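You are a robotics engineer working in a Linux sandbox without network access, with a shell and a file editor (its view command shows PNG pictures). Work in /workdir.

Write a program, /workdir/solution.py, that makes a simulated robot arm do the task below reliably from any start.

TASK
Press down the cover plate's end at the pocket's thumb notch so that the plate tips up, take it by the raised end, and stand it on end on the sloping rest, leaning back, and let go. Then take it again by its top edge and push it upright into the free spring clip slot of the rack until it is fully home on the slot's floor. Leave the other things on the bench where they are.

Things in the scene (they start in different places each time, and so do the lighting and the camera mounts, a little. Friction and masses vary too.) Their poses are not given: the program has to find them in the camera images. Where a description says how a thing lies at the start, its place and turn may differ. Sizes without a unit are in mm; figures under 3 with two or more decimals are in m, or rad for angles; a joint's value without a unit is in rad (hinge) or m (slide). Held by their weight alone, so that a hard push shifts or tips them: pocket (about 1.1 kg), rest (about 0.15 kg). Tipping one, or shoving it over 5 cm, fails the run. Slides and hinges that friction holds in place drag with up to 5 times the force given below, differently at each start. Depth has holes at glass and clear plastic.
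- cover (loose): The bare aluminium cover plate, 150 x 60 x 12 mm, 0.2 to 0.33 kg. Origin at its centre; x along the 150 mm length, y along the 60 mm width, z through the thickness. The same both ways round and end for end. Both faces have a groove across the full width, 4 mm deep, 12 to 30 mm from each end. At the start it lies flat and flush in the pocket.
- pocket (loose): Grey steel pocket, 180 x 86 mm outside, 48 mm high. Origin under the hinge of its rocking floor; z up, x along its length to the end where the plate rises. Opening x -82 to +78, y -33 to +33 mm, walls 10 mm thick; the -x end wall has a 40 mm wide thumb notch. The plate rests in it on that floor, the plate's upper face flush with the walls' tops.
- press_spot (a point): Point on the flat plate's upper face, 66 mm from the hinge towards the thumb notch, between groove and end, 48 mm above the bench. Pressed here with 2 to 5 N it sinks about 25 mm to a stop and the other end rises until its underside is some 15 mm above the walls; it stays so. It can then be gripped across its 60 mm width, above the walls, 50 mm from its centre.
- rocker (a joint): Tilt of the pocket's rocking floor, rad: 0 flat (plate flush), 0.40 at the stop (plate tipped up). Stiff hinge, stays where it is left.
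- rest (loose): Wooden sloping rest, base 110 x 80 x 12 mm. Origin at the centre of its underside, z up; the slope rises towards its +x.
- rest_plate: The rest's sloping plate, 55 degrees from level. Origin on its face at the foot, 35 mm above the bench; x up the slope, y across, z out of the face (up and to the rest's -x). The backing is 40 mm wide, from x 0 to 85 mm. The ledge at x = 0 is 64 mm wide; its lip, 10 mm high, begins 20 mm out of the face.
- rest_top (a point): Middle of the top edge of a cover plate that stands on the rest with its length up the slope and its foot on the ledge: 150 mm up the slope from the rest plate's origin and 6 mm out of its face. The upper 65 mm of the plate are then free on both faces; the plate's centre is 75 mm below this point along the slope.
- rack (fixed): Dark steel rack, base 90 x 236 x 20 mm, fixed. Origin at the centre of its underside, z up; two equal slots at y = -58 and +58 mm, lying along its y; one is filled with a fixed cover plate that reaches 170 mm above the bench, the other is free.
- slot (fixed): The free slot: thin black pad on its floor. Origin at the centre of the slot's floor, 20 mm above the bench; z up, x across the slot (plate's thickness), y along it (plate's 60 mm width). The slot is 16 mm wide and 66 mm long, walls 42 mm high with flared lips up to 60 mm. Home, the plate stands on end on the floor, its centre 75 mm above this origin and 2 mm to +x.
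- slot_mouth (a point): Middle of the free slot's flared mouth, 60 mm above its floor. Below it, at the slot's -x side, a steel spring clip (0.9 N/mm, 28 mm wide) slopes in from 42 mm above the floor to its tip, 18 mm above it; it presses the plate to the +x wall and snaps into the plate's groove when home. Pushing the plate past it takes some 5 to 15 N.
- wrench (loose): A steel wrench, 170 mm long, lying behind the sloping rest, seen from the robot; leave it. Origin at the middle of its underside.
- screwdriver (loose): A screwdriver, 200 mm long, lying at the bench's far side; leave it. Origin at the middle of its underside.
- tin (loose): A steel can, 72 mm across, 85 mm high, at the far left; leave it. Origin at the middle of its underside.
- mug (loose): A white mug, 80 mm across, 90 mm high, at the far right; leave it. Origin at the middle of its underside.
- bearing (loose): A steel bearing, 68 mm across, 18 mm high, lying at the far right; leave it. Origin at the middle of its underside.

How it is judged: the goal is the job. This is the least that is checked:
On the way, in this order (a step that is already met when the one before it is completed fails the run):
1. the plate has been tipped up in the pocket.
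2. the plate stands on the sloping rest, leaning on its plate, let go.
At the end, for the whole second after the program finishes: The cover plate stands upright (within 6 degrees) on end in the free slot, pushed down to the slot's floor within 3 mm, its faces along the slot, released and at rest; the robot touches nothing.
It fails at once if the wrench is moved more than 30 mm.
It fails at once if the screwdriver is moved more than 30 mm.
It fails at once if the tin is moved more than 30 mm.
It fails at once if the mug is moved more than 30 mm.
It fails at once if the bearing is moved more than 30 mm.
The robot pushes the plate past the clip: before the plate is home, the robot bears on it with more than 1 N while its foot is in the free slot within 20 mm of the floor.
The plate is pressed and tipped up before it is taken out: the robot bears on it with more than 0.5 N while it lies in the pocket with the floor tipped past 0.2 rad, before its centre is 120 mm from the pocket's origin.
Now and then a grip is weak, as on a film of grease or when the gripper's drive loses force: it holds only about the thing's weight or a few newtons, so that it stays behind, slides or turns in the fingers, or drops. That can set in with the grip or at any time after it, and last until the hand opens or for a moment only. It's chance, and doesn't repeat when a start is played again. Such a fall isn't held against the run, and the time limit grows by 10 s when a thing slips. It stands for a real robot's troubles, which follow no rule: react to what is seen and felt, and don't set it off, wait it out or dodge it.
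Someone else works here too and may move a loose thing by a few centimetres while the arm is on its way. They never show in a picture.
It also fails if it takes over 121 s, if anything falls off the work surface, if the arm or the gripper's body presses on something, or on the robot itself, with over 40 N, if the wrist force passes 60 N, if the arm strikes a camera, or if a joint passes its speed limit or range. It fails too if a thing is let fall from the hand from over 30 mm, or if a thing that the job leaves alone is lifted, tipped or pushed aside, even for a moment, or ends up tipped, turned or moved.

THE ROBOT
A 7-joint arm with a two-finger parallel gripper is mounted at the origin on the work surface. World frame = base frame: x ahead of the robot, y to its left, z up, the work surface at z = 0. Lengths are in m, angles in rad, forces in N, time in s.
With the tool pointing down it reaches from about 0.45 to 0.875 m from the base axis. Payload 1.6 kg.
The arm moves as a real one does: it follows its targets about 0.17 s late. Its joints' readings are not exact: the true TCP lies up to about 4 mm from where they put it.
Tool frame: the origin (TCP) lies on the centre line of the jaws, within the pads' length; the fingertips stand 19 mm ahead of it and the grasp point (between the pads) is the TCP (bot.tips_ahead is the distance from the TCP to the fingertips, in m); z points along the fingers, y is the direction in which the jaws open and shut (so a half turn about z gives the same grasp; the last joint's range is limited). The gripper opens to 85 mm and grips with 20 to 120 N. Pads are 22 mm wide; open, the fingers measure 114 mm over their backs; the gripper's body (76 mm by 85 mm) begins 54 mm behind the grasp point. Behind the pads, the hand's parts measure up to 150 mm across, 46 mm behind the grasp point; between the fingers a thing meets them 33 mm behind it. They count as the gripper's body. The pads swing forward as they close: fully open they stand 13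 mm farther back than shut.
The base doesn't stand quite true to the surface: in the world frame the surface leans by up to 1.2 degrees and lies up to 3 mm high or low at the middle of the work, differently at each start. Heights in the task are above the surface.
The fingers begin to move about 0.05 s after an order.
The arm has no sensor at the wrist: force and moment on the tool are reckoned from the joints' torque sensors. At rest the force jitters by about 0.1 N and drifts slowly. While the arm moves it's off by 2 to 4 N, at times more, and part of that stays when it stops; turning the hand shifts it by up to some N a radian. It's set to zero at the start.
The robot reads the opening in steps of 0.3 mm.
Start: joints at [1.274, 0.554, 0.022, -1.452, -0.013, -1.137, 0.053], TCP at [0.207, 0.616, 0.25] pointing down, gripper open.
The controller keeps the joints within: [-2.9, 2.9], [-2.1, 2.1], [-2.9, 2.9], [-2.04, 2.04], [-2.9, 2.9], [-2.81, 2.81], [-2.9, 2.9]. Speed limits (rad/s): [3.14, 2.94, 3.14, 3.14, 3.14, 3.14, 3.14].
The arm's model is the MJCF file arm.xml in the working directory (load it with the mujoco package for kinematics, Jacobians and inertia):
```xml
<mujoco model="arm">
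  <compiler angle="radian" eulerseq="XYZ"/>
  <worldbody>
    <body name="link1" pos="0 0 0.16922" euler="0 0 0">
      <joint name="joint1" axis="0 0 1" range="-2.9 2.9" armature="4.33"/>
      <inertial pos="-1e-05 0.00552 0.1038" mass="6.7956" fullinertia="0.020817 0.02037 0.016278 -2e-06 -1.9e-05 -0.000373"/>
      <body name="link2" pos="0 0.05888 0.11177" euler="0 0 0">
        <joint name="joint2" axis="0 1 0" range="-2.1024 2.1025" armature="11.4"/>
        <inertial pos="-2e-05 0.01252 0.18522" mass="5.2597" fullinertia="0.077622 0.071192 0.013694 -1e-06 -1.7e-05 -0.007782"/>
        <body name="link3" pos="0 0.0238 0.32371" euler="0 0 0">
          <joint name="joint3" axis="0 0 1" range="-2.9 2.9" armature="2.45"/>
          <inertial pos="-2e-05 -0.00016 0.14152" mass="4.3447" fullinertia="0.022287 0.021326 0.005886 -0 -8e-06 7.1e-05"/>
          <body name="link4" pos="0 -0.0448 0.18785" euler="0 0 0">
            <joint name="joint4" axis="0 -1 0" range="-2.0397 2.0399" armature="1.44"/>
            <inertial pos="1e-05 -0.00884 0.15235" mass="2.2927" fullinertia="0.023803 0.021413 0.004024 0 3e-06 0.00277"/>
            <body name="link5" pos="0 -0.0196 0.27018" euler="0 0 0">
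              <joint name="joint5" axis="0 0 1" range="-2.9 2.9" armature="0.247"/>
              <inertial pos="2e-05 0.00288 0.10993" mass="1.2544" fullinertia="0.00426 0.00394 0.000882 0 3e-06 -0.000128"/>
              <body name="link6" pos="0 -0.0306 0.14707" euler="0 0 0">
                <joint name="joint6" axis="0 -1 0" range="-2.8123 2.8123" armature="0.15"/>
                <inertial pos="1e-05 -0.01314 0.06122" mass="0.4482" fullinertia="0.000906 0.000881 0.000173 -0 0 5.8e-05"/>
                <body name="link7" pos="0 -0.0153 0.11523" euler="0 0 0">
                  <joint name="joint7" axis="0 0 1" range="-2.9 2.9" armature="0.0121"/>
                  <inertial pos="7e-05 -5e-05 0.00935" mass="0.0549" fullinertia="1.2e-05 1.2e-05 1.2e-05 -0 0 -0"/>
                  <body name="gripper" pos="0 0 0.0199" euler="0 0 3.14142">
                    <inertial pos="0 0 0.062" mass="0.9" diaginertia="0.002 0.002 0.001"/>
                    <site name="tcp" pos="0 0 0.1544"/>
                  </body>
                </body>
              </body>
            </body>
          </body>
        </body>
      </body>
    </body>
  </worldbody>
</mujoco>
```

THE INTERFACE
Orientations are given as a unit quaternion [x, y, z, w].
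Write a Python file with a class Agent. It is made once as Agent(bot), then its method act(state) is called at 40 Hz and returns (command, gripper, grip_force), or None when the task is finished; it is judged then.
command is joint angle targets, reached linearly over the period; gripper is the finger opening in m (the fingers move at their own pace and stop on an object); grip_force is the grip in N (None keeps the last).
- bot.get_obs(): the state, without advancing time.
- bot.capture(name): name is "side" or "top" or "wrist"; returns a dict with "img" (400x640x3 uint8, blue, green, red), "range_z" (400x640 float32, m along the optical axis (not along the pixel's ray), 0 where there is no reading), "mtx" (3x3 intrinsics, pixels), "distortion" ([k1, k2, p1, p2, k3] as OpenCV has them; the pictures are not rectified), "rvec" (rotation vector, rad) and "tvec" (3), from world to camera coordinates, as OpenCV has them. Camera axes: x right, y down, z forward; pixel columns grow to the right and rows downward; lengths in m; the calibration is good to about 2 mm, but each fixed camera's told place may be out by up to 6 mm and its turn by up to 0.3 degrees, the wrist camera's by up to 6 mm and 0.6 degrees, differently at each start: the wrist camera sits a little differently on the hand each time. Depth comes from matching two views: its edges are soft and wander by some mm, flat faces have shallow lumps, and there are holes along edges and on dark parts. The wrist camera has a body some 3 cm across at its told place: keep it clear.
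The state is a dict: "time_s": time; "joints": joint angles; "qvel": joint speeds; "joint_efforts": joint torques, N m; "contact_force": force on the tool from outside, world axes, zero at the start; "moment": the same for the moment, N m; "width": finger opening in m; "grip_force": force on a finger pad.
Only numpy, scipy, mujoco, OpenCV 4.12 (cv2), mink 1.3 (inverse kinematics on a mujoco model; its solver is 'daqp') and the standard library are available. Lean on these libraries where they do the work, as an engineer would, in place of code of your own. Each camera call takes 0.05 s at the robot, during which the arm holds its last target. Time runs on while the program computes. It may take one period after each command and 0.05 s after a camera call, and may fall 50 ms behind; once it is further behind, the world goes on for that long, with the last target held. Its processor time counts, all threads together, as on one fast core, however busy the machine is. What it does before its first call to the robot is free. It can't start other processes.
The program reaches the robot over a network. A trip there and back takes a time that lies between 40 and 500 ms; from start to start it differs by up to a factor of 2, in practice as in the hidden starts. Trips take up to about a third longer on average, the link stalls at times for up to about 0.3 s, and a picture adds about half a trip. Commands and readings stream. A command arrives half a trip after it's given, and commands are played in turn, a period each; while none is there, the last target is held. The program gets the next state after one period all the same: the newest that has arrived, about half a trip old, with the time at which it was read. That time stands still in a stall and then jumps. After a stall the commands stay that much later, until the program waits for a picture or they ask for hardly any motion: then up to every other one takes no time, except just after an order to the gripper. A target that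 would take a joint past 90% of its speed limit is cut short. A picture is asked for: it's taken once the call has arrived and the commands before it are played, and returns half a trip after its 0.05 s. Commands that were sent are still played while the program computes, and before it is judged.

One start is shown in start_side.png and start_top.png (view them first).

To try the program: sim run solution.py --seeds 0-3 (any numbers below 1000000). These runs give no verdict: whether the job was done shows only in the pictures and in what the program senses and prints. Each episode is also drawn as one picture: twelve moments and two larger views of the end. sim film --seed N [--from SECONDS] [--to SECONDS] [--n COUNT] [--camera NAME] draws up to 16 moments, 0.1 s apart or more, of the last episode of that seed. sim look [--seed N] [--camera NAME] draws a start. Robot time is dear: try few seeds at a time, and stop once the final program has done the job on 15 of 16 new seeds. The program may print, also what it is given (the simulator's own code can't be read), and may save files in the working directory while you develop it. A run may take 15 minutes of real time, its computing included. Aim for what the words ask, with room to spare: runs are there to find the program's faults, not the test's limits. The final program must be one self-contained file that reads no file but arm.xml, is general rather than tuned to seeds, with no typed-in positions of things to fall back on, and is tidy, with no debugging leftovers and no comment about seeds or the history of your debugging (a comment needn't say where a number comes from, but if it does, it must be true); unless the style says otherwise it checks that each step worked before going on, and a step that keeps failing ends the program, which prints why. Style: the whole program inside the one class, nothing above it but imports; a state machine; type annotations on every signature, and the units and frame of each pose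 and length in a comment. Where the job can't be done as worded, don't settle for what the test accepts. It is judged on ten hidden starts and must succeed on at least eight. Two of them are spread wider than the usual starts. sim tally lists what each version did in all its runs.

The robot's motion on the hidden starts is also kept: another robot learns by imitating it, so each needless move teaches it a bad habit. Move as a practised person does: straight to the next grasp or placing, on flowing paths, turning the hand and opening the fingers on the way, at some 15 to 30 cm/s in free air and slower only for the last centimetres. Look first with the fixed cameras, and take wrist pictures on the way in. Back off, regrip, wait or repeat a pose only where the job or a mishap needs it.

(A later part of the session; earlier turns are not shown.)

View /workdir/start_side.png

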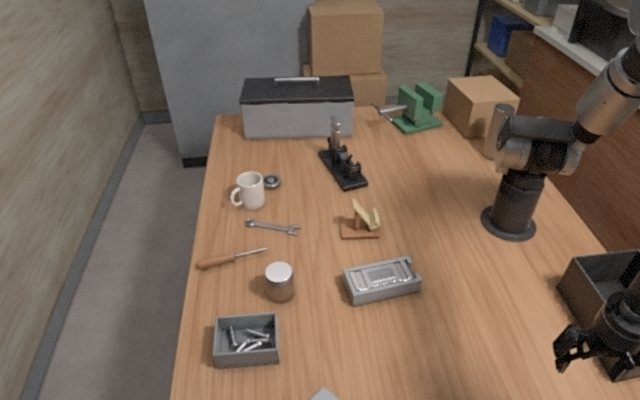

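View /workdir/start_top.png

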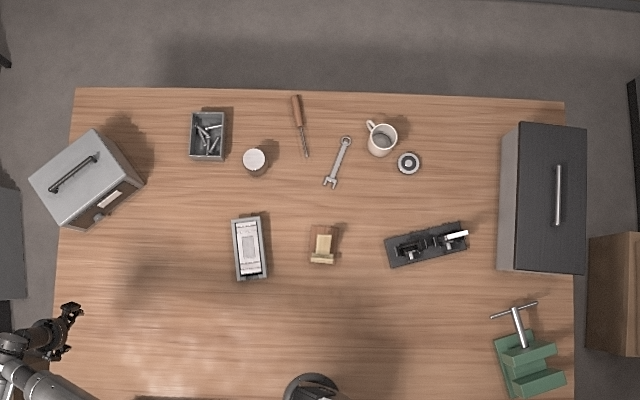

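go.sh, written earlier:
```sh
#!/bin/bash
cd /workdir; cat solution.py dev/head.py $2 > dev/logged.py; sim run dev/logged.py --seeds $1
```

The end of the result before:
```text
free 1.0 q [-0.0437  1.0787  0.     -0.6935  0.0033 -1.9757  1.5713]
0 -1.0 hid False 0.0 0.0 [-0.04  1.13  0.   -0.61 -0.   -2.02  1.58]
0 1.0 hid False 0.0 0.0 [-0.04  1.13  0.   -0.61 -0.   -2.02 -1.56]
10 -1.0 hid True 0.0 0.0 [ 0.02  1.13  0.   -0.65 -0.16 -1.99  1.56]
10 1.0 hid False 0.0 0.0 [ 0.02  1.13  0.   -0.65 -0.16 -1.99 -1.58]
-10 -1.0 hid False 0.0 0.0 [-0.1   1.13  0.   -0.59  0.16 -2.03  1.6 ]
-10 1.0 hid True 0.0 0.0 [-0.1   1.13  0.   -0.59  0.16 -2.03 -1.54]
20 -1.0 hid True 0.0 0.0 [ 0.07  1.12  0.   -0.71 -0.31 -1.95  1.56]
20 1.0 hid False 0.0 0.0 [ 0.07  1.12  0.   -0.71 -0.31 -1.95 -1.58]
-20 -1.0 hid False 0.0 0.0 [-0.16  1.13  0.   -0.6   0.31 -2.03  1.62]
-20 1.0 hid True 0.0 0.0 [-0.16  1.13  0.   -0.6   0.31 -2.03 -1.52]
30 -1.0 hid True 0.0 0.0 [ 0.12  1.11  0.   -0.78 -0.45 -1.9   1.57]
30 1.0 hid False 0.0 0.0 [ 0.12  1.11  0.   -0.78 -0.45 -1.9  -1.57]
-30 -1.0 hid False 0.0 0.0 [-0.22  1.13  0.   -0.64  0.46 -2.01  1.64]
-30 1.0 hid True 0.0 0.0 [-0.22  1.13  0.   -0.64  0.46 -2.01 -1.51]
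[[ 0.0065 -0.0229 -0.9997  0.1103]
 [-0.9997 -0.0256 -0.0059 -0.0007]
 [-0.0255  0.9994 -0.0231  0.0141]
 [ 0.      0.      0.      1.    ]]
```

```bash
cd /workdir && cat >> dev/t8.py <<'E'
print('---')
P=a.plate;rng=np.random.default_rng(1)
for n in range(40):
    a.plate=P@a._pose(rng.normal(0,.004,3),*rng.normal(0,.02,3));G=np.linalg.inv(a.plate)@a._plan_edge_grip()
    if abs(G[1,0]+1)>.01:
        o=[]
        for side in(-1,1):
            h=a._shifted(a.plate@a._pinch(0,side),a.plate[:3,0]*.058);j=a._joints_for(h);o.append((a._strain(h),np.linalg.norm((a._tool(j)-h)[:3,3]).round(4),j[3].round(2)))
        print(n,G[:3,0].round(2),o)
a.plate=P
import collections;c=collections.Counter()
for n in range(25):
    b=restore(V,k);b.rng=np.random.default_rng(n);b._relocate('rest');b._refine_plate([b.plate,b._plate_on_rest()]);G=np.linalg.inv(b.plate)@b._plan_edge_grip();c[str(G[:3,0].round(1))+str((np.linalg.inv(P)@b.plate)[:3,:3].diagonal().round(1))]+=1
print(c)
for j,v in enumerate(V):
    if v['state']=='stand': print(j,(np.linalg.inv(v['poses']['rest'])@v['tool']).round(2))
E
python dev/t8.py | sed -n '/---/,$p'
```

```text
---
Counter({'[-0. -1.  0.][1. 1. 1.]': 10, '[ 0. -1. -0.][1. 1. 1.]': 6, '[-0. -1. -0.][1. 1. 1.]': 5, '[ 0. -1.  0.][1. 1. 1.]': 4})
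3 [[ 1.   -0.01 -0.   -0.03]
 [-0.01 -1.   -0.    0.03]
 [-0.    0.   -1.    0.24]
 [ 0.    0.    0.    1.  ]]
4 [[ 1.    0.   -0.    0.05]
 [ 0.   -1.   -0.    0.  ]
 [-0.    0.   -1.    0.17]
 [ 0.    0.    0.    1.  ]]
```

```bash
cd /workdir && cat > dev/t9.py <<'E'
from sc import *
L,V=load(38181);k=[j for j,v in enumerate(V) if v['state']=='regrip'][0];a=restore(V,k);rng=np.random.default_rng(1);R=a.poses['rest'];bad=0
print(R[:2,3],a.poses['rack'][:2,3])
for tag,N,f in (('near',400,lambda:R@a._pose((*rng.normal(0,.006,2),0),yaw=rng.normal(0,.04))),('wide',600,lambda:a._pose((rng.uniform(.44,.72),rng.uniform(-.2,.2),0),yaw=rng.uniform(-.45,.45)))):
    bad=0
    for n in range(N):
        a.poses['rest']=f();P=a._plate_on_rest();o=[]
        for side in(-1,1):
            h=a._shifted(P@a._pinch(0,side),P[:3,0]*.058);j=a._joints_for(h);o.append((round(a._strain(h),2),np.linalg.norm((a._tool(j)-h)[:3,3]).round(4),j.round(2)))
        if o[0][0]!=o[1][0] and not abs(o[0][0]-o[1][0])<.1:
            bad+=1
            if bad<7: print(a.poses['rest'][:2,3].round(3),o)
    print(tag,bad,N)
bad=0
for n in range(600):
    a.poses['rack']=a._pose((rng.uniform(.42,.68),rng.uniform(-.42,.42),0),yaw=rng.uniform(-.35,.35));o=[]
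    for side in(-1,1):
        h=a._plate_in_slot(0.)@a._pinch(0,side);j=a._joints_for(h);o.append((round(a._strain(h),2),j.round(2)))
    if o[0][0]!=o[1][0] and not abs(o[0][0]-o[1][0])<.1:
        bad+=1
        if bad<7: print(a.poses['rack'][:2,3].round(3),o)
print('rack',bad)
E
python dev/t9.py
```

```text
[ 0.6338 -0.0538] [ 0.575 -0.339]
near 0 400
wide 0 600
rack 0
```

```bash
cd /workdir && cat > dev/t10.py <<'E'
from sc import *
L,V=load(38181);k=[j for j,v in enumerate(V) if v['state']=='regrip'][0];sh=V[0]['shot']
def px(p): return cv2.projectPoints(np.array([p],float),sh['rvec'],sh['tvec'],sh['mtx'],sh['distortion'])[0].ravel()
base=cv2.imread('pics/film_53_205.png')[675:,600:];print(base.shape)
for th in (60,75,90,105,120,150,179,-90):
    a=restore(V,k);P=V[k]['items'][-1][1];a.obs=dict(a.obs,contact_force=a.idle_force);g=P@a._pose(roll=-np.radians(th))@a._pinch(0,-1)
    r=[(a._shifted(g,P[:3,0]*.042),.12),(a._shifted(g,P[:3,0]*.006),.12),(g,.04)];o=[]
    for n,_ in enumerate(a._move(r,force=15.)):
        T=np.linalg.inv(P)@a._tool();D=a.arm.data
        o.append(f"{n/40:.2f} x{T[0,3]*1e3:.0f} y{T[1,3]*1e3:.0f} z{T[2,3]*1e3:.0f} jaw{np.degrees(np.arctan2(T[1,1],T[2,1])):.0f} elb{px(D.body('link4').xpos).round()} wr{px(D.body('link6').xpos).round()} q7 {a.arm.q[6]:.2f}")
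    print(th);[print('   ',x) for x in o[24::12]+o[-1:]]
cv2.imwrite('pics/a.png',np.hstack([cv2.resize(cv2.imread('pics/film_53_205.png')[675:,:600],None,fx=1.5,fy=1.5),cv2.resize(base,None,fx=1.5,fy=1.5),]))
print(px([.634,-.054,0]),px([.502,.2275,.04]))
E
python dev/t10.py
```

```text
(450, 600, 3)
60
    0.60 x102 y-0 z5 jaw40 elb[315. 229.] wr[342.  57.] q7 2.27
    0.90 x84 y-0 z0 jaw59 elb[315. 230.] wr[341.  62.] q7 2.62
    1.20 x57 y0 z-0 jaw60 elb[314. 232.] wr[341.  72.] q7 2.63
    1.48 x54 y0 z-0 jaw60 elb[314. 232.] wr[341.  74.] q7 2.63
75
    0.60 x104 y-0 z7 jaw40 elb[315. 230.] wr[342.  57.] q7 2.27
    0.90 x96 y-0 z1 jaw68 elb[315. 229.] wr[342.  58.] q7 2.76
    1.20 x68 y0 z0 jaw75 elb[315. 231.] wr[341.  68.] q7 2.89
    1.50 x54 y-0 z0 jaw75 elb[314. 232.] wr[341.  74.] q7 2.89
    1.62 x54 y0 z-0 jaw75 elb[314. 232.] wr[341.  74.] q7 2.89
90
    0.60 x105 y-0 z9 jaw40 elb[315. 230.] wr[342.  57.] q7 2.27
    0.90 x100 y-0 z4 jaw69 elb[315. 229.] wr[342.  57.] q7 2.78
    1.20 x94 y-0 z1 jaw85 elb[285. 226.] wr[342.  58.] q7 2.89
    1.50 x69 y-0 z0 jaw90 elb[271. 228.] wr[342.  67.] q7 2.89
    1.80 x54 y-0 z0 jaw90 elb[269. 229.] wr[342.  73.] q7 2.89
    1.95 x54 y-0 z0 jaw90 elb[269. 229.] wr[342.  73.] q7 2.89
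105
    0.60 x106 y-0 z10 jaw40 elb[315. 230.] wr[342.  57.] q7 2.27
    0.90 x102 y-0 z5 jaw69 elb[315. 230.] wr[342.  57.] q7 2.78
    1.20 x99 y-0 z3 jaw83 elb[291. 227.] wr[342.  57.] q7 2.89
    1.50 x97 y-1 z3 jaw92 elb[271. 224.] wr[342.  57.] q7 2.89
    1.80 x92 y-1 z3 jaw100 elb[263. 222.] wr[342.  59.] q7 2.89
    2.10 x68 y-1 z2 jaw105 elb[256. 224.] wr[342.  68.] q7 2.89
    2.40 x53 y-1 z2 jaw105 elb[252. 226.] wr[342.  73.] q7 2.89
    2.55 x53 y-1 z2 jaw105 elb[252. 226.] wr[342.  73.] q7 2.89
120
    0.60 x107 y-0 z10 jaw40 elb[315. 231.] wr[342.  56.] q7 2.27
    0.90 x103 y-0 z7 jaw69 elb[315. 230.] wr[342.  57.] q7 2.78
    1.20 x101 y-1 z5 jaw83 elb[291. 227.] wr[342.  57.] q7 2.89
    1.50 x99 y-1 z4 jaw92 elb[270. 224.] wr[342.  57.] q7 2.89
    1.80 x97 y-1 z5 jaw101 elb[263. 222.] wr[342.  58.] q7 2.89
    2.10 x80 y7 z1 jaw104 elb[257. 224.] wr[332.  62.] q7 2.89
    2.40 x86 y-5 z12 jaw110 elb[268. 222.] wr[343.  63.] q7 2.89
    2.70 x71 y52 z-29 jaw97 elb[242. 230.] wr[295.  63.] q7 2.89
    3.00 x78 y144 z-77 jaw82 elb[224. 240.] wr[239.  68.] q7 2.89
    3.30 x52 y65 z-31 jaw98 elb[242. 231.] wr[292.  67.] q7 2.89
    3.60 x67 y11 z6 jaw109 elb[254. 227.] wr[328.  68.] q7 2.89
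    3.90 x45 y28 z-14 jaw104 elb[245. 230.] wr[309.  70.] q7 2.89
    4.20 x70 y-1 z14 jaw114 elb[269. 225.] wr[337.  70.] q7 2.89
    4.50 x99 y-22 z23 jaw113 elb[260. 223.] wr[349.  67.] q7 2.89
    4.80 x104 y-13 z10 jaw106 elb[248. 227.] wr[340.  65.] q7 2.89
    5.10 x70 y-11 z21 jaw115 elb[267. 225.] wr[344.  72.] q7 2.89
    5.40 x47 y27 z-5 jaw106 elb[239. 232.] wr[312.  74.] q7 2.89
    5.70 x38 y149 z-70 jaw84 elb[210. 248.] wr[237.  82.] q7 2.89
    6.00 x39 y86 z-40 jaw96 elb[224. 240.] wr[275.  76.] q7 2.89
    6.30 x45 y53 z-22 jaw106 elb[249. 232.] wr[304.  72.] q7 2.89
    6.60 x36 y31 z-14 jaw106 elb[245. 231.] wr[309.  73.] q7 2.89
    6.90 x37 y10 z5 jaw111 elb[246. 230.] wr[326.  77.] q7 2.89
    7.20 x60 y-4 z15 jaw115 elb[270. 226.] wr[340.  75.] q7 2.89
    7.50 x82 y-12 z7 jaw109 elb[249. 227.] wr[341.  70.] q7 2.89
    7.80 x68 y-16 z15 jaw113 elb[255. 226.] wr[346.  74.] q7 2.89
    8.10 x41 y5 z9 jaw113 elb[250. 230.] wr[333.  78.] q7 2.89
    8.40 x17 y80 z-36 jaw96 elb[220. 242.] wr[278.  83.] q7 2.89
    8.70 x20 y77 z-35 jaw98 elb[222. 241.] wr[282.  81.] q7 2.89
    9.00 x36 y36 z-15 jaw109 elb[249. 232.] wr[314.  76.] q7 2.89
    9.30 x24 y10 z2 jaw113 elb[286. 231.] wr[330.  79.] q7 2.89
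    9.60 x36 y26 z-14 jaw110 elb[258. 230.] wr[320.  75.] q7 2.89
    9.90 x24 y57 z-27 jaw102 elb[229. 238.] wr[295.  79.] q7 2.89
    10.20 x12 y103 z-48 jaw92 elb[215. 245.] wr[266.  85.] q7 2.89
    10.50 x31 y38 z-15 jaw108 elb[241. 234.] wr[311.  78.] q7 2.89
    10.80 x28 y19 z-6 jaw112 elb[274. 231.] wr[326.  78.] q7 2.89
    11.10 x49 y12 z-2 jaw113 elb[265. 229.] wr[328.  75.] q7 2.89
    11.40 x29 y51 z-27 jaw103 elb[234. 235.] wr[300.  77.] q7 2.89
    11.70 x12 y162 z-77 jaw83 elb[206. 251.] wr[233.  89.] q7 2.89
    12.00 x17 y75 z-36 jaw100 elb[226. 240.] wr[285.  81.] q7 2.89
    12.30 x29 y46 z-20 jaw108 elb[251. 233.] wr[311.  77.] q7 2.89
    12.47 x17 y26 z-13 jaw108 elb[248. 232.] wr[316.  78.] q7 2.89
150
    0.60 x108 y-0 z11 jaw40 elb[315. 231.] wr[342.  56.] q7 2.27
    0.90 x105 y-0 z8 jaw69 elb[314. 230.] wr[342.  57.] q7 2.78
    1.20 x103 y-1 z7 jaw83 elb[291. 228.] wr[342.  57.] q7 2.89
    1.50 x102 y-1 z7 jaw92 elb[270. 225.] wr[342.  57.] q7 2.89
    1.80 x99 y-1 z7 jaw101 elb[263. 222.] wr[342.  57.] q7 2.89
    2.10 x86 y5 z5 jaw105 elb[258. 223.] wr[334.  61.] q7 2.89
    2.40 x83 y2 z9 jaw107 elb[259. 224.] wr[336.  63.] q7 2.89
    2.70 x73 y8 z2 jaw109 elb[280. 223.] wr[332.  63.] q7 2.89
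    3.00 x51 y12 z-1 jaw110 elb[287. 226.] wr[325.  68.] q7 2.89
    3.30 x62 y10 z10 jaw114 elb[284. 227.] wr[320.  70.] q7 2.89
    3.60 x65 y-11 z44 jaw121 elb[255. 229.] wr[334.  77.] q7 2.89
    3.90 x28 y91 z-36 jaw98 elb[218. 245.] wr[254.  83.] q7 2.89
    4.20 x47 y18 z18 jaw117 elb[250. 233.] wr[311.  77.] q7 2.89
    4.50 x64 y11 z24 jaw118 elb[280. 230.] wr[316.  78.] q7 2.89
    4.80 x75 y29 z8 jaw114 elb[238. 235.] wr[295.  73.] q7 2.89
    5.10 x33 y53 z4 jaw109 elb[216. 247.] wr[275.  86.] q7 2.89
    5.40 x56 y-4 z52 jaw126 elb[255. 233.] wr[324.  84.] q7 2.89
    5.70 x4 y27 z-6 jaw116 elb[280. 236.] wr[305.  81.] q7 2.89
    6.00 x18 y11 z10 jaw121 elb[282. 234.] wr[311.  80.] q7 2.89
    6.30 x22 y-5 z40 jaw128 elb[290. 234.] wr[326.  84.] q7 2.89
    6.60 x26 y-15 z62 jaw133 elb[295. 233.] wr[335.  89.] q7 2.89
    6.90 x-2 y4 z26 jaw126 elb[288. 237.] wr[320.  88.] q7 2.89
    7.20 x9 y-8 z49 jaw131 elb[292. 236.] wr[330.  91.] q7 2.89
    7.50 x20 y-20 z77 jaw136 elb[298. 235.] wr[342.  96.] q7 2.89
    7.80 x5 y-8 z51 jaw131 elb[293. 237.] wr[331.  93.] q7 2.89
    8.10 x3 y-8 z50 jaw131 elb[293. 237.] wr[331.  93.] q7 2.89
    8.40 x3 y-8 z50 jaw131 elb[292. 237.] wr[330.  93.] q7 2.89
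    8.70 x3 y-8 z50 jaw131 elb[292. 237.] wr[330.  93.] q7 2.89
    9.00 x3 y-8 z50 jaw131 elb[292. 237.] wr[331.  93.] q7 2.89
    9.30 x3 y-8 z50 jaw131 elb[292. 237.] wr[331.  93.] q7 2.89
    9.40 x-36 y26 z-4 jaw119 elb[280. 242.] wr[306.  93.] q7 2.89
179
    0.60 x109 y-0 z12 jaw40 elb[315. 231.] wr[342.  56.] q7 2.27
    0.90 x106 y-0 z9 jaw69 elb[314. 231.] wr[342.  57.] q7 2.78
    1.20 x105 y-1 z8 jaw83 elb[291. 228.] wr[342.  57.] q7 2.89
    1.50 x103 y-1 z8 jaw92 elb[270. 225.] wr[342.  56.] q7 2.89
    1.80 x101 y-2 z9 jaw101 elb[263. 222.] wr[342.  57.] q7 2.89
    2.10 x89 y4 z7 jaw105 elb[258. 223.] wr[335.  61.] q7 2.89
    2.40 x89 y-3 z15 jaw109 elb[263. 223.] wr[340.  63.] q7 2.89
    2.70 x83 y12 z7 jaw106 elb[252. 226.] wr[326.  64.] q7 2.89
    3.00 x70 y55 z-22 jaw97 elb[234. 234.] wr[291.  67.] q7 2.89
    3.30 x85 y13 z6 jaw109 elb[256. 225.] wr[326.  64.] q7 2.89
    3.60 x85 y19 z-3 jaw109 elb[267. 224.] wr[320.  62.] q7 2.89
    3.90 x78 y43 z-12 jaw104 elb[237. 232.] wr[298.  66.] q7 2.89
    4.20 x62 y71 z-25 jaw98 elb[223. 239.] wr[276.  72.] q7 2.89
    4.50 x76 y22 z6 jaw111 elb[249. 229.] wr[315.  68.] q7 2.89
    4.80 x70 y26 z-1 jaw111 elb[274. 227.] wr[312.  68.] q7 2.89
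    5.10 x87 y14 z6 jaw114 elb[264. 227.] wr[312.  66.] q7 2.89
    5.40 x66 y35 z7 jaw111 elb[229. 237.] wr[294.  74.] q7 2.89
    5.70 x54 y4 z37 jaw118 elb[240. 234.] wr[317.  80.] q7 2.89
    6.00 x63 y-16 z58 jaw126 elb[267. 229.] wr[338.  82.] q7 2.89
    6.30 x22 y17 z24 jaw115 elb[233. 239.] wr[298.  85.] q7 2.89
    6.60 x39 y-27 z70 jaw131 elb[266. 230.] wr[342.  86.] q7 2.89
    6.90 x17 y13 z41 jaw120 elb[231. 242.] wr[299.  90.] q7 2.89
    7.20 x45 y-28 z84 jaw136 elb[278. 230.] wr[344.  88.] q7 2.89
    7.50 x46 y-26 z101 jaw139 elb[268. 232.] wr[339.  89.] q7 2.89
    7.80 x54 y-18 z135 jaw155 elb[305. 230.] wr[349.  93.] q7 2.89
    8.10 x35 y-18 z152 jaw167 elb[308. 233.] wr[352. 103.] q7 2.89
    8.40 x19 y-18 z149 jaw167 elb[308. 236.] wr[352. 108.] q7 2.89
    8.60 x18 y-18 z149 jaw167 elb[308. 236.] wr[352. 108.] q7 2.89
-90
    0.60 x105 y-0 z8 jaw-41 elb[315. 230.] wr[342.  56.] q7 0.87
    0.90 x100 y-0 z3 jaw-70 elb[315. 229.] wr[342.  57.] q7 0.36
    1.20 x84 y-0 z0 jaw-89 elb[315. 230.] wr[341.  62.] q7 0.02
    1.50 x57 y0 z-0 jaw-90 elb[314. 232.] wr[341.  72.] q7 0.01
    1.77 x54 y0 z-0 jaw-90 elb[314. 232.] wr[341.  74.] q7 0.01
[343.4208 189.2533] [248.0099 233.9225]
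```

```bash
cd /workdir && cat > dev/t11.py <<'E'
from sc import *
L,V=load(38181);k=[j for j,v in enumerate(V) if v['state']=='regrip'][0];a=restore(V,k);P=V[k]['items'][-1][1]
def show():
    G=a._plan_edge_grip()
    if G is None: return 'None'
    E=np.linalg.inv(a.plate)@G;h=a._shifted(G,a.plate[:3,0]*.058);return f"side {np.sign(E[1,0]):+.0f} lean {np.degrees(np.arcsin(E[1,2])):+.0f} j4 {a._joints_for(h)[3]:.2f}"
for dp in(0,2,3,4,5,6):
    a.plate=P@a._pose(pitch=np.radians(dp));print('flatter',dp,show())
for x in(.64,.66,.67,.68,.69,.70,.71,.72,.74):
    o=[]
    for yaw in(0,.3):
        a.poses['rest']=a._pose((x,-.05,0),yaw=yaw-.08);a.plate=a._plate_on_rest();o.append(show())
    print(x,o)
E
python dev/t11.py
```

```text
flatter 0 side -1 lean -0 j4 -0.61
flatter 2 side -1 lean -0 j4 -0.53
flatter 3 side -1 lean +0 j4 -0.49
flatter 4 side -1 lean +0 j4 -0.45
flatter 5 side -1 lean -0 j4 -0.40
flatter 6 side +1 lean -10 j4 -0.40
0.64 ['side -1 lean +0 j4 -0.59', 'side -1 lean -0 j4 -0.66']
0.66 ['side -1 lean +0 j4 -0.41', 'side -1 lean -0 j4 -0.50']
0.67 ['side +1 lean -20 j4 -0.41', 'side -1 lean -0 j4 -0.40']
0.68 ['side +1 lean -20 j4 -0.27', 'side +1 lean -10 j4 -0.45']
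0.69 ['None', 'side +1 lean -20 j4 -0.52']
0.7 ['None', 'side +1 lean -20 j4 -0.42']
0.71 ['None', 'side +1 lean -20 j4 -0.28']
0.72 ['None', 'None']
0.74 ['None', 'None']
```

```bash
cd /workdir && cat > /tmp/e.py <<'E'
import sys; sys.path.insert(0,'dev')
from ed import *
between('''    def _plan_edge_grip(self)''','''    def _effort(''','''    def _plan_edge_grip(self, sides: Sequence[float] = (-1, 1)) -> Optional[tuple[NDArray, float]]:
        """Tool pose and jaw opening (m) for a grip on the top edge, in reach here and at the slot, or None.

        The camera goes on the fixed plate's side if `sides` (signs of plate y) allows. Where the reach
        needs it the hand leans sideways, or comes in steeper so that the closing jaws right the plate."""
        options = []
        for side, lean, steeper in product(sides, np.radians([0, 10, -10, 20, -20]),
                                           np.radians([0, 5, 10] if self._is_on_rest() else [0])):
            grip = self._pinch(lean, side)
            edge_hidden = abs((grip @ self.mount)[1, 3]) < self.WIDTH / 2 + 0.02
            cost = abs(lean) + 1.5 * steeper + 0.1 * (side == self.free_side) + 0.15 * edge_hidden
            options.append((cost, grip, steeper))
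        foot = self._pose((-self.LENGTH / 2, 0, 0))
        best, least = None, np.inf
        for cost, grip, steeper in sorted(options, key=self._first):
            if cost >= least:
                break
            grasp = self.plate @ foot @ self._pose(pitch=-steeper) @ np.linalg.inv(foot) @ grip
            cost += self._strain(self._shifted(grasp, self.plate[:3, 0] * 0.058))
            cost += self._strain(self._plate_in_slot(0.0) @ grip)
            if cost < least:
                best, least = (grasp, min(self.AJAR + 2 * self.LENGTH * steeper, self.OPEN)), cost
        return best

''')
edit([
('''        grasp = self._plan_edge_grip()
        if grasp is None:
            return self._setback("the plate's top edge is out of reach", "find")
''','''        plan = self._plan_edge_grip()
        if plan is None:
            return self._setback("the plate's top edge is out of reach", "find")
        grasp, opening = plan
'''),
('''        self.opening = self.AJAR
        yield from self._look_wrist()
        self._relocate("rest")''','''        self.opening = opening
        yield from self._look_wrist()
        self._relocate("rest")'''),
('''        grasp = self._plan_edge_grip()
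        if grasp is not None and np.linalg.norm((self._tool() - grasp)[:3, 3]) > 0.05:
            yield from self._move(self._transit(self._shifted(grasp, (0, 0, 0.075))), opening=self.AJAR)
''','''        plan = self._plan_edge_grip()
        if plan is not None and np.linalg.norm((self._tool() - plan[0])[:3, 3]) > 0.05:
            yield from self._move(self._transit(self._shifted(plan[0], (0, 0, 0.075))), opening=self.AJAR)
'''),
('''        """Slides the fingers down over the top edge of the plate, just seen, and grips it."""
        grasp = self._plan_edge_grip()
        if grasp is None:
            return False
''','''        """Slides the fingers down over the top edge of the plate, just seen, and grips it.

        The camera stays on the side it is on: there is no room here for a half turn."""
        plan = self._plan_edge_grip([np.sign(self._tool()[:3, 0] @ self.plate[:3, 1])])
        if plan is None:
            return False
        grasp, self.opening = plan
'''),
('''        met something; `force` (N) is what counts as that on a move that is meant to end near contact."""''',
'''        met something. A move that is meant to end near contact gives the `force` (N) that counts as
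        that; it also stops short where the arm cannot follow the route."""'''),
('''        deaf, force = (0.0, force) if force is not None else (1.0, 28.0)     # s, N
''','''        # Time (s) for which they are ignored, force (N) that stops the move, and distance (m) off the route.
        deaf, force, stray = (0.0, force, 0.004) if force is not None else (1.0, 28.0, np.inf)
'''),
('''            self._solve(self.arm, tool, 2)
''','''            self._solve(self.arm, tool, 2)
            if np.linalg.norm((self._tool() - tool)[:3, 3]) > stray:
                self.arm.update(before)
                yield from self._halt(np.outer(np.linspace(1, 0, 4), step))
                return False
'''),
])
E
python /tmp/e.py; sed -i 's/G=a._plan_edge_grip()/G=a._plan_edge_grip()/; s/if G is None: return .None./if G is None: return "None"\n    G,op=G/; s/ j4 {/ op {op*1e3:.0f} j4 {/; s/.72,.74)/.72,.74,.76)/' dev/t11.py; python dev/t11.py
cat > dev/t12.py <<'E'
from sc import *
L,V=load(38181);k=2;a=restore(V,k);a.clutter*=0;a.held=V[4]['held'];R=a.poses['rest'];K=a.poses['rack'];Q=a.poses['pocket']
print('pocket r: press tilt/strain, grip angle')
for r in(.40,.42,.44,.46,.48,.66,.70,.74,.78):
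  o=[]
  for yaw in(-.6,0,.6):
    a.poses['pocket']=a._pose(yaw=.5)@a._pose((r,0,0),yaw=yaw);t=a._press_tilt();a.plate=a._plate_in_pocket(.4,.007);p=a._plan_first_grip()
    o.append((round(np.degrees(t)),round(a._strain(a._press_pose(t,.023)),1),None if p is None else (round(np.degrees(np.arccos(-p[0][:3,2]@a.plate[:3,0]))),round(a._strain(a._backed(p[0],.058)),1))))
  print(r,o)
a.poses['pocket']=Q;print('rest r: grip, lookout strain')
for r in(.40,.42,.44,.46,.70,.74):
    a.poses['rest']=a._pose((r,0,0));a.plate=a._plate_in_pocket(.4,.007);p=a._plan_first_grip();print(r,None if p is None else round(np.degrees(np.arccos(-p[0][:3,2]@a.plate[:3,0]))),a._strain(a._rest_lookout(.03)))
a.poses['rest']=R;print('rack')
for x,y in((.36,.2),(.38,.2),(.40,.2),(.42,.2),(.44,.18),(.68,.4),(.72,.42)):
  o=[]
  for a.free_side in(-1,1):
    a.poses['rack']=a._pose((x,y,0));a.plate=a._plate_on_rest();p=a._plan_edge_grip()
    if p is None: o.append(None);continue
    a.held=a._centred(np.linalg.inv(p[0])@a.plate);T=a._holding(a._plate_in_slot(.09));o.append((round(np.degrees(np.arcsin((np.linalg.inv(a.plate)@p[0])[1,2]))),[round(a._strain(z),1) for z in(a._holding(a._plate_in_slot(0)),T,a._shifted(T,(.04,0,0)),a._shifted(T,(-.04,0,0)))]))
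  print(x,y,o)
E
python dev/t12.py
```

```text
flatter 0 side -1 lean -0 op 42 j4 -0.61
flatter 2 side -1 lean -0 op 42 j4 -0.53
flatter 3 side -1 lean +0 op 42 j4 -0.49
flatter 4 side -1 lean +0 op 42 j4 -0.45
flatter 5 side -1 lean -0 op 42 j4 -0.40
flatter 6 side -1 lean -0 op 68 j4 -0.58
0.64 ['side -1 lean +0 op 42 j4 -0.59', 'side -1 lean -0 op 42 j4 -0.66']
0.66 ['side -1 lean +0 op 42 j4 -0.41', 'side -1 lean -0 op 42 j4 -0.50']
0.67 ['side -1 lean -0 op 68 j4 -0.57', 'side -1 lean -0 op 42 j4 -0.40']
0.68 ['side -1 lean -0 op 68 j4 -0.49', 'side -1 lean -0 op 68 j4 -0.56']
0.69 ['side -1 lean -0 op 68 j4 -0.39', 'side -1 lean -0 op 68 j4 -0.47']
0.7 ['side -1 lean -0 op 85 j4 -0.56', 'side -1 lean -0 op 85 j4 -0.62']
0.71 ['side -1 lean -0 op 85 j4 -0.48', 'side -1 lean -0 op 85 j4 -0.54']
0.72 ['side -1 lean -0 op 85 j4 -0.38', 'side -1 lean -0 op 85 j4 -0.45']
0.74 ['side -1 lean +20 op 85 j4 -0.13', 'side +1 lean -10 op 85 j4 -0.39']
0.76 ['None', 'side +1 lean -20 op 85 j4 -0.35']
pocket r: press tilt/strain, grip angle
0.4 [(24, 0.6, (45, 0.0)), (24, 0.6, (45, 0.0)), (24, 0.6, (45, 0.0))]
0.42 [(24, 0.6, (55, 0.0)), (24, 0.6, (55, 0.0)), (24, 0.6, (45, 0.0))]
0.44 [(24, 0.6, (55, 0.0)), (24, 0.6, (55, 0.0)), (24, 0.6, (55, 0.0))]
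0.46 [(24, 0.1, (55, 0.0)), (24, 0.2, (55, 0.0)), (24, 0.6, (55, 0.0))]
0.48 [(24, 0.0, (55, 0.0)), (24, 0.0, (55, 0.0)), (24, 0.2, (55, 0.0))]
0.66 [(0, 0.0, (55, 0.0)), (0, 0.0, (55, 0.0)), (0, 0.0, (55, 0.0))]
0.7 [(0, 0.0, (55, 0.0)), (0, 0.0, (55, 0.0)), (0, 0.0, (55, 0.0))]
0.74 [(0, 0.0, (55, 0.0)), (0, 0.0, (55, 0.0)), (0, 0.0, (55, 0.0))]
0.78 [(0, 0.0, (55, 0.0)), (0, 0.0, (55, 0.0)), (0, 0.0, (55, 0.0))]
rest r: grip, lookout strain
0.4 25 0.0
0.42 25 0.0
0.44 25 0.0
0.46 35 0.0
0.7 55 0.0
0.74 55 0.0
rack
0.36 0.2 [(-20, [0.6, 0.6, 0.4, inf]), (0, [0.6, 0.4, 0.0, 0.6])]
0.38 0.2 [(0, [0.6, 0.6, 0.4, inf]), (-20, [0.0, 0.0, 0.0, 0.0])]
0.4 0.2 [(0, [0.6, 0.6, 0.0, 0.6]), (-10, [0.0, 0.0, 0.0, 0.0])]
0.42 0.2 [(0, [0.6, 0.4, 0.0, 0.6]), (0, [0.1, 0.0, 0.0, 0.0])]
0.44 0.18 [(0, [0.6, 0.1, 0.0, 0.6]), (0, [0.0, 0.0, 0.0, 0.0])]
0.68 0.4 [(0, [0.0, 0.0, 0.0, 0.0]), (0, [0.0, 0.0, 0.0, 0.0])]
0.72 0.42 [(0, [0.0, 0.0, 0.0, 0.0]), (0, [0.0, 0.0, inf, 0.0])]
```

```bash
cd /workdir && cat > dev/t13.py <<'E'
from sc import *
L,V=load(38181);a=restore(V,2);a.clutter*=0;a.obs=dict(a.obs,contact_force=a.idle_force);q0=V[0]['q'];R=a.poses['rest'];K=a.poses['rack'];Q=a.poses['pocket']
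so=a._solve;E=[0]
def s(arm,t,n):
    so(arm,t,n)
    if arm is a.arm: E[0]=max(E[0],np.linalg.norm((a._tool()-t)[:3,3]))
a._solve=s
def go(r):
    E[0]=0;n=sum(1 for _ in a._move(r));return f"{E[0]*1e3:.1f}"
print('pocket: transit, press, to hover, grasp')
for r in(.40,.42,.44,.46,.48,.78):
  o=[]
  for yaw in(-.6,0,.6):
    a.arm.update(q0);a.poses['pocket']=a._pose(yaw=.5)@a._pose((r,0,0),yaw=yaw);a.plate=a._plate_in_pocket(0);t=a._press_tilt()
    e=[go(a._transit(a._press_pose(t,.118))),go([(a._press_pose(t,z),v) for z,v in((.073,.12),(.054,.12),(.023,.04))])]
    a.plate=a._plate_in_pocket(.4,.007);g=a._plan_first_grip()[0];ri=a._rise(.088);e+=[go(ri+a._transit(a._backed(g,.058),ri)),go([(a._backed(g,.04),.12),(g,.04)])];o.append('/'.join(e))
  print(r,o)
a.poses['pocket']=Q;print('rack: transit, push')
for x,y in((.36,.2),(.38,.2),(.40,.2),(.42,.2),(.40,-.2),(.44,.18),(.72,.42)):
  o=[]
  for a.free_side in(-1,1):
    a.poses['rack']=a._pose((x,y,0));a.plate=a._plate_on_rest();p=a._plan_edge_grip();a.arm.update(a._joints_for(p[0]));a.held=a._centred(np.linalg.inv(p[0])@a.plate);T=a._holding(a._plate_in_slot(.09))
    h=sorted((a._shifted(T,(d,0,0)) for d in(-.04,.04)),key=a._effort)[0];li=a._lift(.02,.003,.21)
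    o.append(go(li+a._transit(h,li))+'/'+go([(a._holding(a._plate_in_slot(z,0)),v) for z,v in((.078,.12),(.052,.12),(.036,.04),(0,.04))]))
  print(x,y,o)
a.poses['rack']=K;print('rest: lookout, poised, place, hover, grasp, lift')
for x in(.42,.44,.46,.5,.66,.69,.72,.74):
    a.poses['rest']=a._pose((x,-.05,0));a.plate=a._plate_in_pocket(.4,.007);g=a._plan_first_grip()[0];a.arm.update(a._joints_for(g));a.held=a._centred(np.linalg.inv(g)@a.plate)
    li=a._lift(.012,.012,.14);e=[go(li+a._transit(a._rest_lookout(.03),li))];l=a._held_lean(-.4);e.append(go([(a._holding(a._plate_on_rest(.03,.03+.055*max(-l,0),l)),.27)]));l=a._held_lean(.02)
    e.append(go([(a._holding(a._plate_on_rest(.03,.005,l)),.12),(a._holding(a._plate_on_rest(.002,.001)),.04)]));a.plate=a._plate_on_rest();g=a._plan_edge_grip()[0];st=a._tool()
    e.append(go([(a._shifted(a._backed(st,.01),a.plate[:3,0]*.015),.12),(a._shifted(g,a.plate[:3,:3]@(.058,0,.015)),.27)]));e.append(go([(a._shifted(g,a.plate[:3,0]*.042),.12),(g,.04)]));a.held=a._centred(np.linalg.inv(g)@a.plate);e.append(go(a._lift(.02,.003,.21)));print(x,e,round(np.linalg.norm((st-g)[:3,3]),3))
E
python dev/t13.py
```

```text
pocket: transit, press, to hover, grasp
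0.4 ['0.5/0.6/0.6/0.0', '0.5/0.6/0.5/0.0', '0.7/0.8/0.7/0.0']
0.42 ['0.1/0.3/0.3/0.0', '0.2/0.3/0.3/0.0', '0.4/0.5/0.5/0.0']
0.44 ['0.0/0.0/0.0/0.0', '0.0/0.1/0.1/0.0', '0.1/0.3/0.3/0.0']
0.46 ['0.0/0.0/0.0/0.0', '0.0/0.0/0.0/0.0', '0.0/0.1/0.1/0.0']
0.48 ['0.0/0.0/0.0/0.0', '0.0/0.0/0.0/0.0', '0.0/0.0/0.0/0.0']
0.78 ['0.0/0.0/0.0/0.0', '0.0/0.0/0.0/0.0', '0.0/0.0/0.0/0.0']
rack: transit, push
0.36 0.2 ['0.0/0.9', '0.0/0.4']
0.38 0.2 ['0.0/1.0', '0.0/0.0']
0.4 0.2 ['0.0/0.7', '0.0/0.0']
0.42 0.2 ['0.0/0.4', '0.0/0.0']
0.4 -0.2 ['0.0/0.0', '0.0/0.7']
0.44 0.18 ['0.0/0.2', '0.0/0.0']
0.72 0.42 ['0.0/0.0', '0.0/0.0']
rest: lookout, poised, place, hover, grasp, lift
0.42 ['0.0', '0.0', '0.0', '0.0', '0.0', '0.0'] 0.018
0.44 ['0.0', '0.0', '0.0', '0.0', '0.0', '0.0'] 0.018
0.46 ['0.0', '0.0', '0.0', '0.0', '0.0', '0.0'] 0.016
0.5 ['0.0', '0.0', '0.0', '0.0', '0.0', '0.0'] 0.014
0.66 ['0.0', '0.0', '0.0', '0.0', '0.0', '0.0'] 0.012
0.69 ['0.0', '0.0', '0.0', '0.0', '0.0', '0.0'] 0.011
0.72 ['0.0', '0.0', '0.0', '0.0', '0.0', '0.0'] 0.02
0.74 ['0.0', '0.0', '0.0', '0.0', '0.0', '0.0'] 0.02
```

```bash
cd /workdir && cat > dev/steep.py <<'E'
_pe=Base._plan_edge_grip; _s=Base._strain
def _plan(s,*a):
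    s.lim={38181:.88}.get(s.id,.72) if s._is_on_rest() else 0; r=_pe(s,*a); s.lim=0
    print('   plan',None if r is None else (round(r[1]*1e3),np.degrees(np.arcsin((np.linalg.inv(s.plate)@r[0])[1:3,2])))); return r
def _strain(s,t):
    r=_s(s,t)
    return r+(10*max(s._joints_for(t)[3]+s.lim,0) if getattr(s,'lim',0) else 0)
Base._plan_edge_grip=_plan; Base._strain=_strain
E
dev/go.sh 205,103 dev/steep.py; sim tally | tail -2; sim film --seed 205 --from 14 --to 20 --n 16 --camera wrist
```

```text
seed 205: ran (26.42 s, 0.53 s of it while the program computed)
  peaks (forces smoothed over 0.04 s; joint_speed as a share of its limit): {'wrist_N': 10.91, 'joint_speed': 0.53}; upsets: ['rest was moved 21 mm at 11.9 s']
  printed:
    [0.0] survey
    ID 38181 shift [-4.8  2.6  3.3]
       pocket [501.9 227.5] -7 miss 0.18
       rest [636.7 -34. ] 3 miss 0.09
       rack [ 575. -339.] -13 miss 0.27
    [0.8] press
       pocket True [-2.7 -0.8  0. ] [ 0.   0.  -2.1] sup 70
    [5.5] take
       pocket True [-0.5  1.7  0. ] [ 0.   0.  -0.1] sup 135
       plate True [-0.5  0.6  0.6] [-0.1  0.6  0. ] sup 93
    [8.8] stand
       held True [-0.6  0.  -1. ] [-0.  -0.3 -0. ] sup 58 w 57.8
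       rest True [-1.2 -1.1  0. ] [ 0.   0.  -5.1] sup 95
       held True [-0.1  0.  -0. ] [ 0. -0.  0.] sup 58 w 57.8
       rest True [ -1.5 -19.1   0. ] [ 0.   0.  -0.6] sup 37
    [14.2] regrip
       plan (85, array([ -0., -10.]))
       rest True [-0.  -0.7  0. ] [0.  0.  0.2] sup 51
       plate True [ 0.5 -2.   0.4] [0.5 1.4 0.3] sup 93
       plan (85, array([ -0., -10.]))
    [18.5] insert
       turn [ 0.8  0.  -0. ]
       held True [-1.4 -0.1  0. ] [-0.  0.  0.] sup 17 w 11.4
       rack True [-0.4 -2.2  0. ] [ 0.  0. -2.] sup 194
    [20.7] push
    [23.7] check
       plan (42, array([-0.,  0.]))
       rack True [-0.5 -0.6  0. ] [0.  0.  0.3] sup 156
       plate True [0.3 0.5 0.1] [-0.1  0.9  0. ] sup 14
    The plate is home in the slot.
       F press:7 take:6 stand:15 regrip:4 insert:4 push:9 check:4
seed 103: ran (29.4 s, 0.57 s of it while the program computed)
  peaks (forces smoothed over 0.04 s; joint_speed as a share of its limit): {'wrist_N': 11.47, 'joint_speed': 0.56}; upsets: ['rest was moved 18 mm at 4.1 s']
  printed:
    [0.0] survey
    ID 34922 shift [ 2.  -3.2  1. ]
       pocket [ 606.7 -300.7] 38 miss 0.20
       rest [638.  -77.5] 1 miss 0.11
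       rack [478.6 275.1] 4 miss 0.26
    [0.7] press
       pocket True [-7.6 -6.2  0. ] [ 0.   0.  -1.4] sup 146
    [8.0] take
       pocket True [-0.2  1.5  0. ] [0. 0. 0.] sup 144
       plate True [-0.7  0.2  0.3] [0.  0.5 0.1] sup 94
    [11.3] stand
       held True [-0.3 -0.  -2.2] [-0.  -1.2  0. ] sup 75 w 57.8
       rest True [  1.7 -23.    0. ] [ 0.   0.  -3.4] sup 96
       held True [-0.  -0.  -0.1] [-0.  -0.1 -0. ] sup 80 w 57.8
       rest True [-1.   0.2  0. ] [ 0.   0.  -0.5] sup 46
    [16.4] regrip
       plan (68, array([ 0., -5.]))
       rest True [-1.2 -0.7  0. ] [ 0.   0.  -0.5] sup 72
       plate True [-0.6 -1.9  1.4] [-0.1  0.6  0.3] sup 85
       plan (68, array([-0., -5.]))
    [20.5] insert
       turn [ 0.9  2.5 -0. ]
       held True [-1.7  0.1 -0. ] [-0.  -0.  -0.1] sup 17 w 11.4
       rack True [-1.9 -3.1  0. ] [0.  0.  0.8] sup 202
    [23.7] push
    [26.7] check
       plan (42, array([-0., -0.]))
       rack True [-0.3 -0.7  0. ] [0.  0.  0.1] sup 171
       plate True [-0.1  0.2  0.7] [-0.5  1.4  0.2] sup 17
    The plate is home in the slot.
       F press:6 take:6 stand:17 regrip:4 insert:12 push:7 check:4
seed 103 drawn, picture: /workdir/pics/film_56_103.png
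seed 205 drawn, picture: /workdir/pics/film_56_205.png
2 run
version 18, dev/logged.py: 2 runs, on seeds 103,205; peak wrist force 12 N, highest fall 0 mm, largest shift of a thing to be left alone 0 mm
The program as it stands hasn't run.
picture: /workdir/pics/part_10_205.png
```

View /workdir/pics/part_10_205.png

```bash
cd /workdir && awk 'length>120{print FNR": "length}' solution.py; sed -n '/def _move(/,/def _halt/p' solution.py
```

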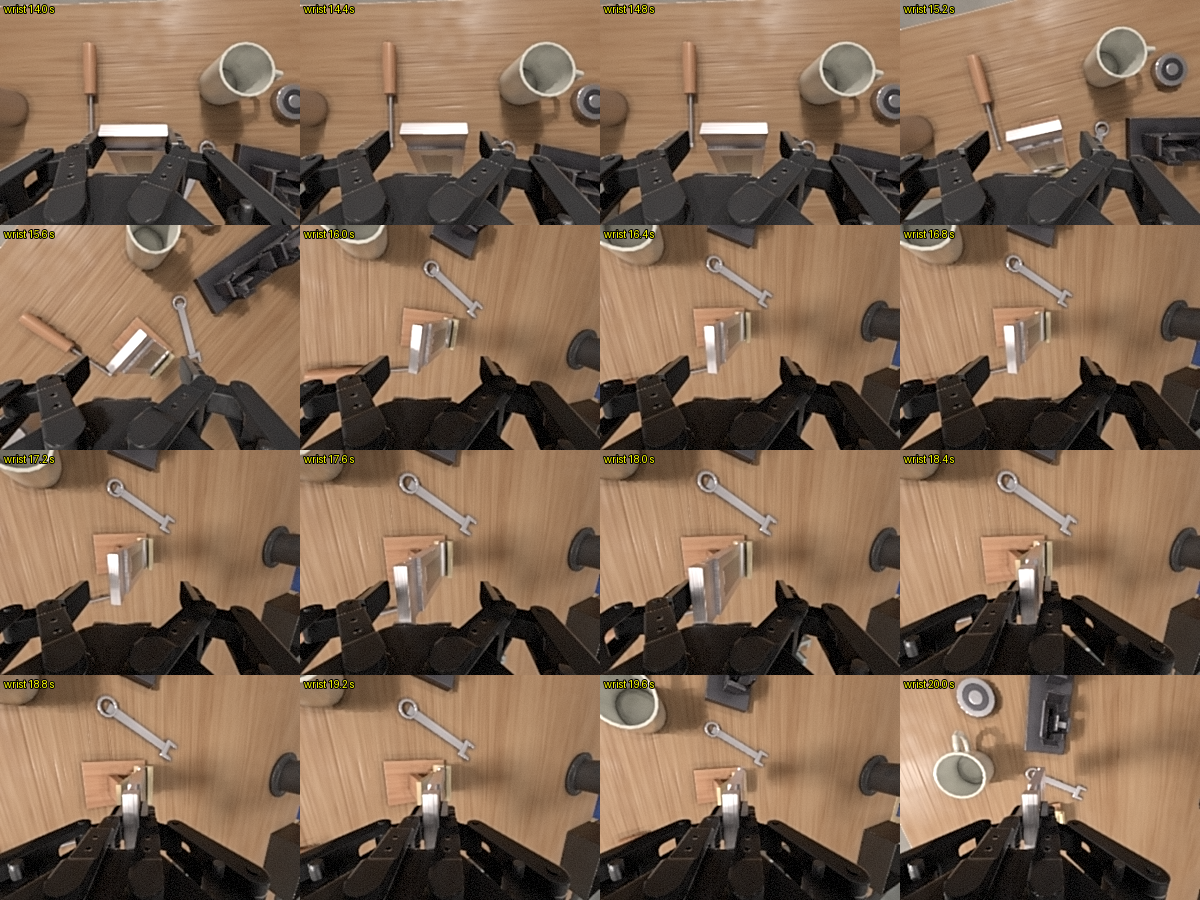

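```text
    def _move(self, route: Sequence[tuple[NDArray, float]], force: Optional[float] = None,
              opening: Optional[float] = None) -> Generator[None, None, bool]:
        """Flows through (tool pose, speed in m/s) waypoints, ordering a jaw `opening` (m) at the first.

        Returns false after stopping short if the plate is lost, or after backing up to where the hand
        met something. A move that is meant to end near contact gives the `force` (N) that counts as
        that; it also stops short where the arm cannot follow the route."""
        tools = np.array([self._tool()] + [tool for tool, _ in route])
        turns = Rotation.from_matrix(tools[:, :3, :3])
        speeds = np.array([speed for _, speed in route])
        spans = np.maximum(np.linalg.norm(np.diff(tools[:, :3, 3], axis=0), axis=1) / speeds,
                           (turns[:-1].inv() * turns[1:]).magnitude() / self.TURN)
        knots = np.r_[0, np.cumsum(spans + 1e-4)]
        window = np.hanning(20)[1:-1]
        ticks = np.arange(1 - len(window), knots[-1] / self.PERIOD + len(window))
        times = np.clip(ticks * self.PERIOD, 0, knots[-1])
        quats = Slerp(knots, turns)(times).as_quat()
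        quats[1:] *= np.cumprod(np.sign(np.sum(quats[1:] * quats[:-1], axis=1)))[:, None]
        track = np.c_[np.array([np.interp(times, knots, axis) for axis in tools[:, :3, 3].T]).T, quats, times]
        track = np.array([np.convolve(column, window / window.sum(), "valid") for column in track.T]).T
        # Readings come late: on leaving a contact they still show it for a while.
        # Time (s) for which they are ignored, force (N) that stops the move, and distance (m) off the route.
        deaf, force, stray = (0.0, force, 0.004) if force is not None else (1.0, 28.0, np.inf)
        step = np.zeros(7)
        for tick, (sample, turn) in enumerate(zip(track[1:], Rotation.from_quat(track[1:, 3:7]).as_matrix())):
            if tick * self.PERIOD >= deaf and np.linalg.norm(self.obs["contact_force"] - self.idle_force) > force:
                gone = np.linalg.norm((self._tool() - self._tool(self.obs["joints"]))[:3, 3])
                count = max(4, round(gone / self.FREE / self.PERIOD))
                yield from self._halt(np.tile((self.obs["joints"] - self.arm.q) / count, (count, 1)))
                return False
            if self.carrying and self._lost():
                yield from self._halt(np.outer(np.linspace(1, 0, 8), step))
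                return False
            if opening is not None and sample[7] >= knots[1] - 1e-6:
                self.opening = opening
            tool, before = np.eye(4), self.arm.q
            tool[:3, :3], tool[:3, 3] = turn, sample[:3]
            self._solve(self.arm, tool, 2)
            if np.linalg.norm((self._tool() - tool)[:3, 3]) > stray:
                self.arm.update(before)
                yield from self._halt(np.outer(np.linspace(1, 0, 4), step))
                return False
            parts = int(np.abs(self.arm.q - before).max() / (self.JOINT_SPEED * self.PERIOD)) + 1
            step = (self.arm.q - before) / parts
            for part in range(1, parts + 1):
                self.arm.update(before + part * step)
                yield
        return True

    def _halt(self, steps: NDArray) -> Generator[None, None, None]:
```

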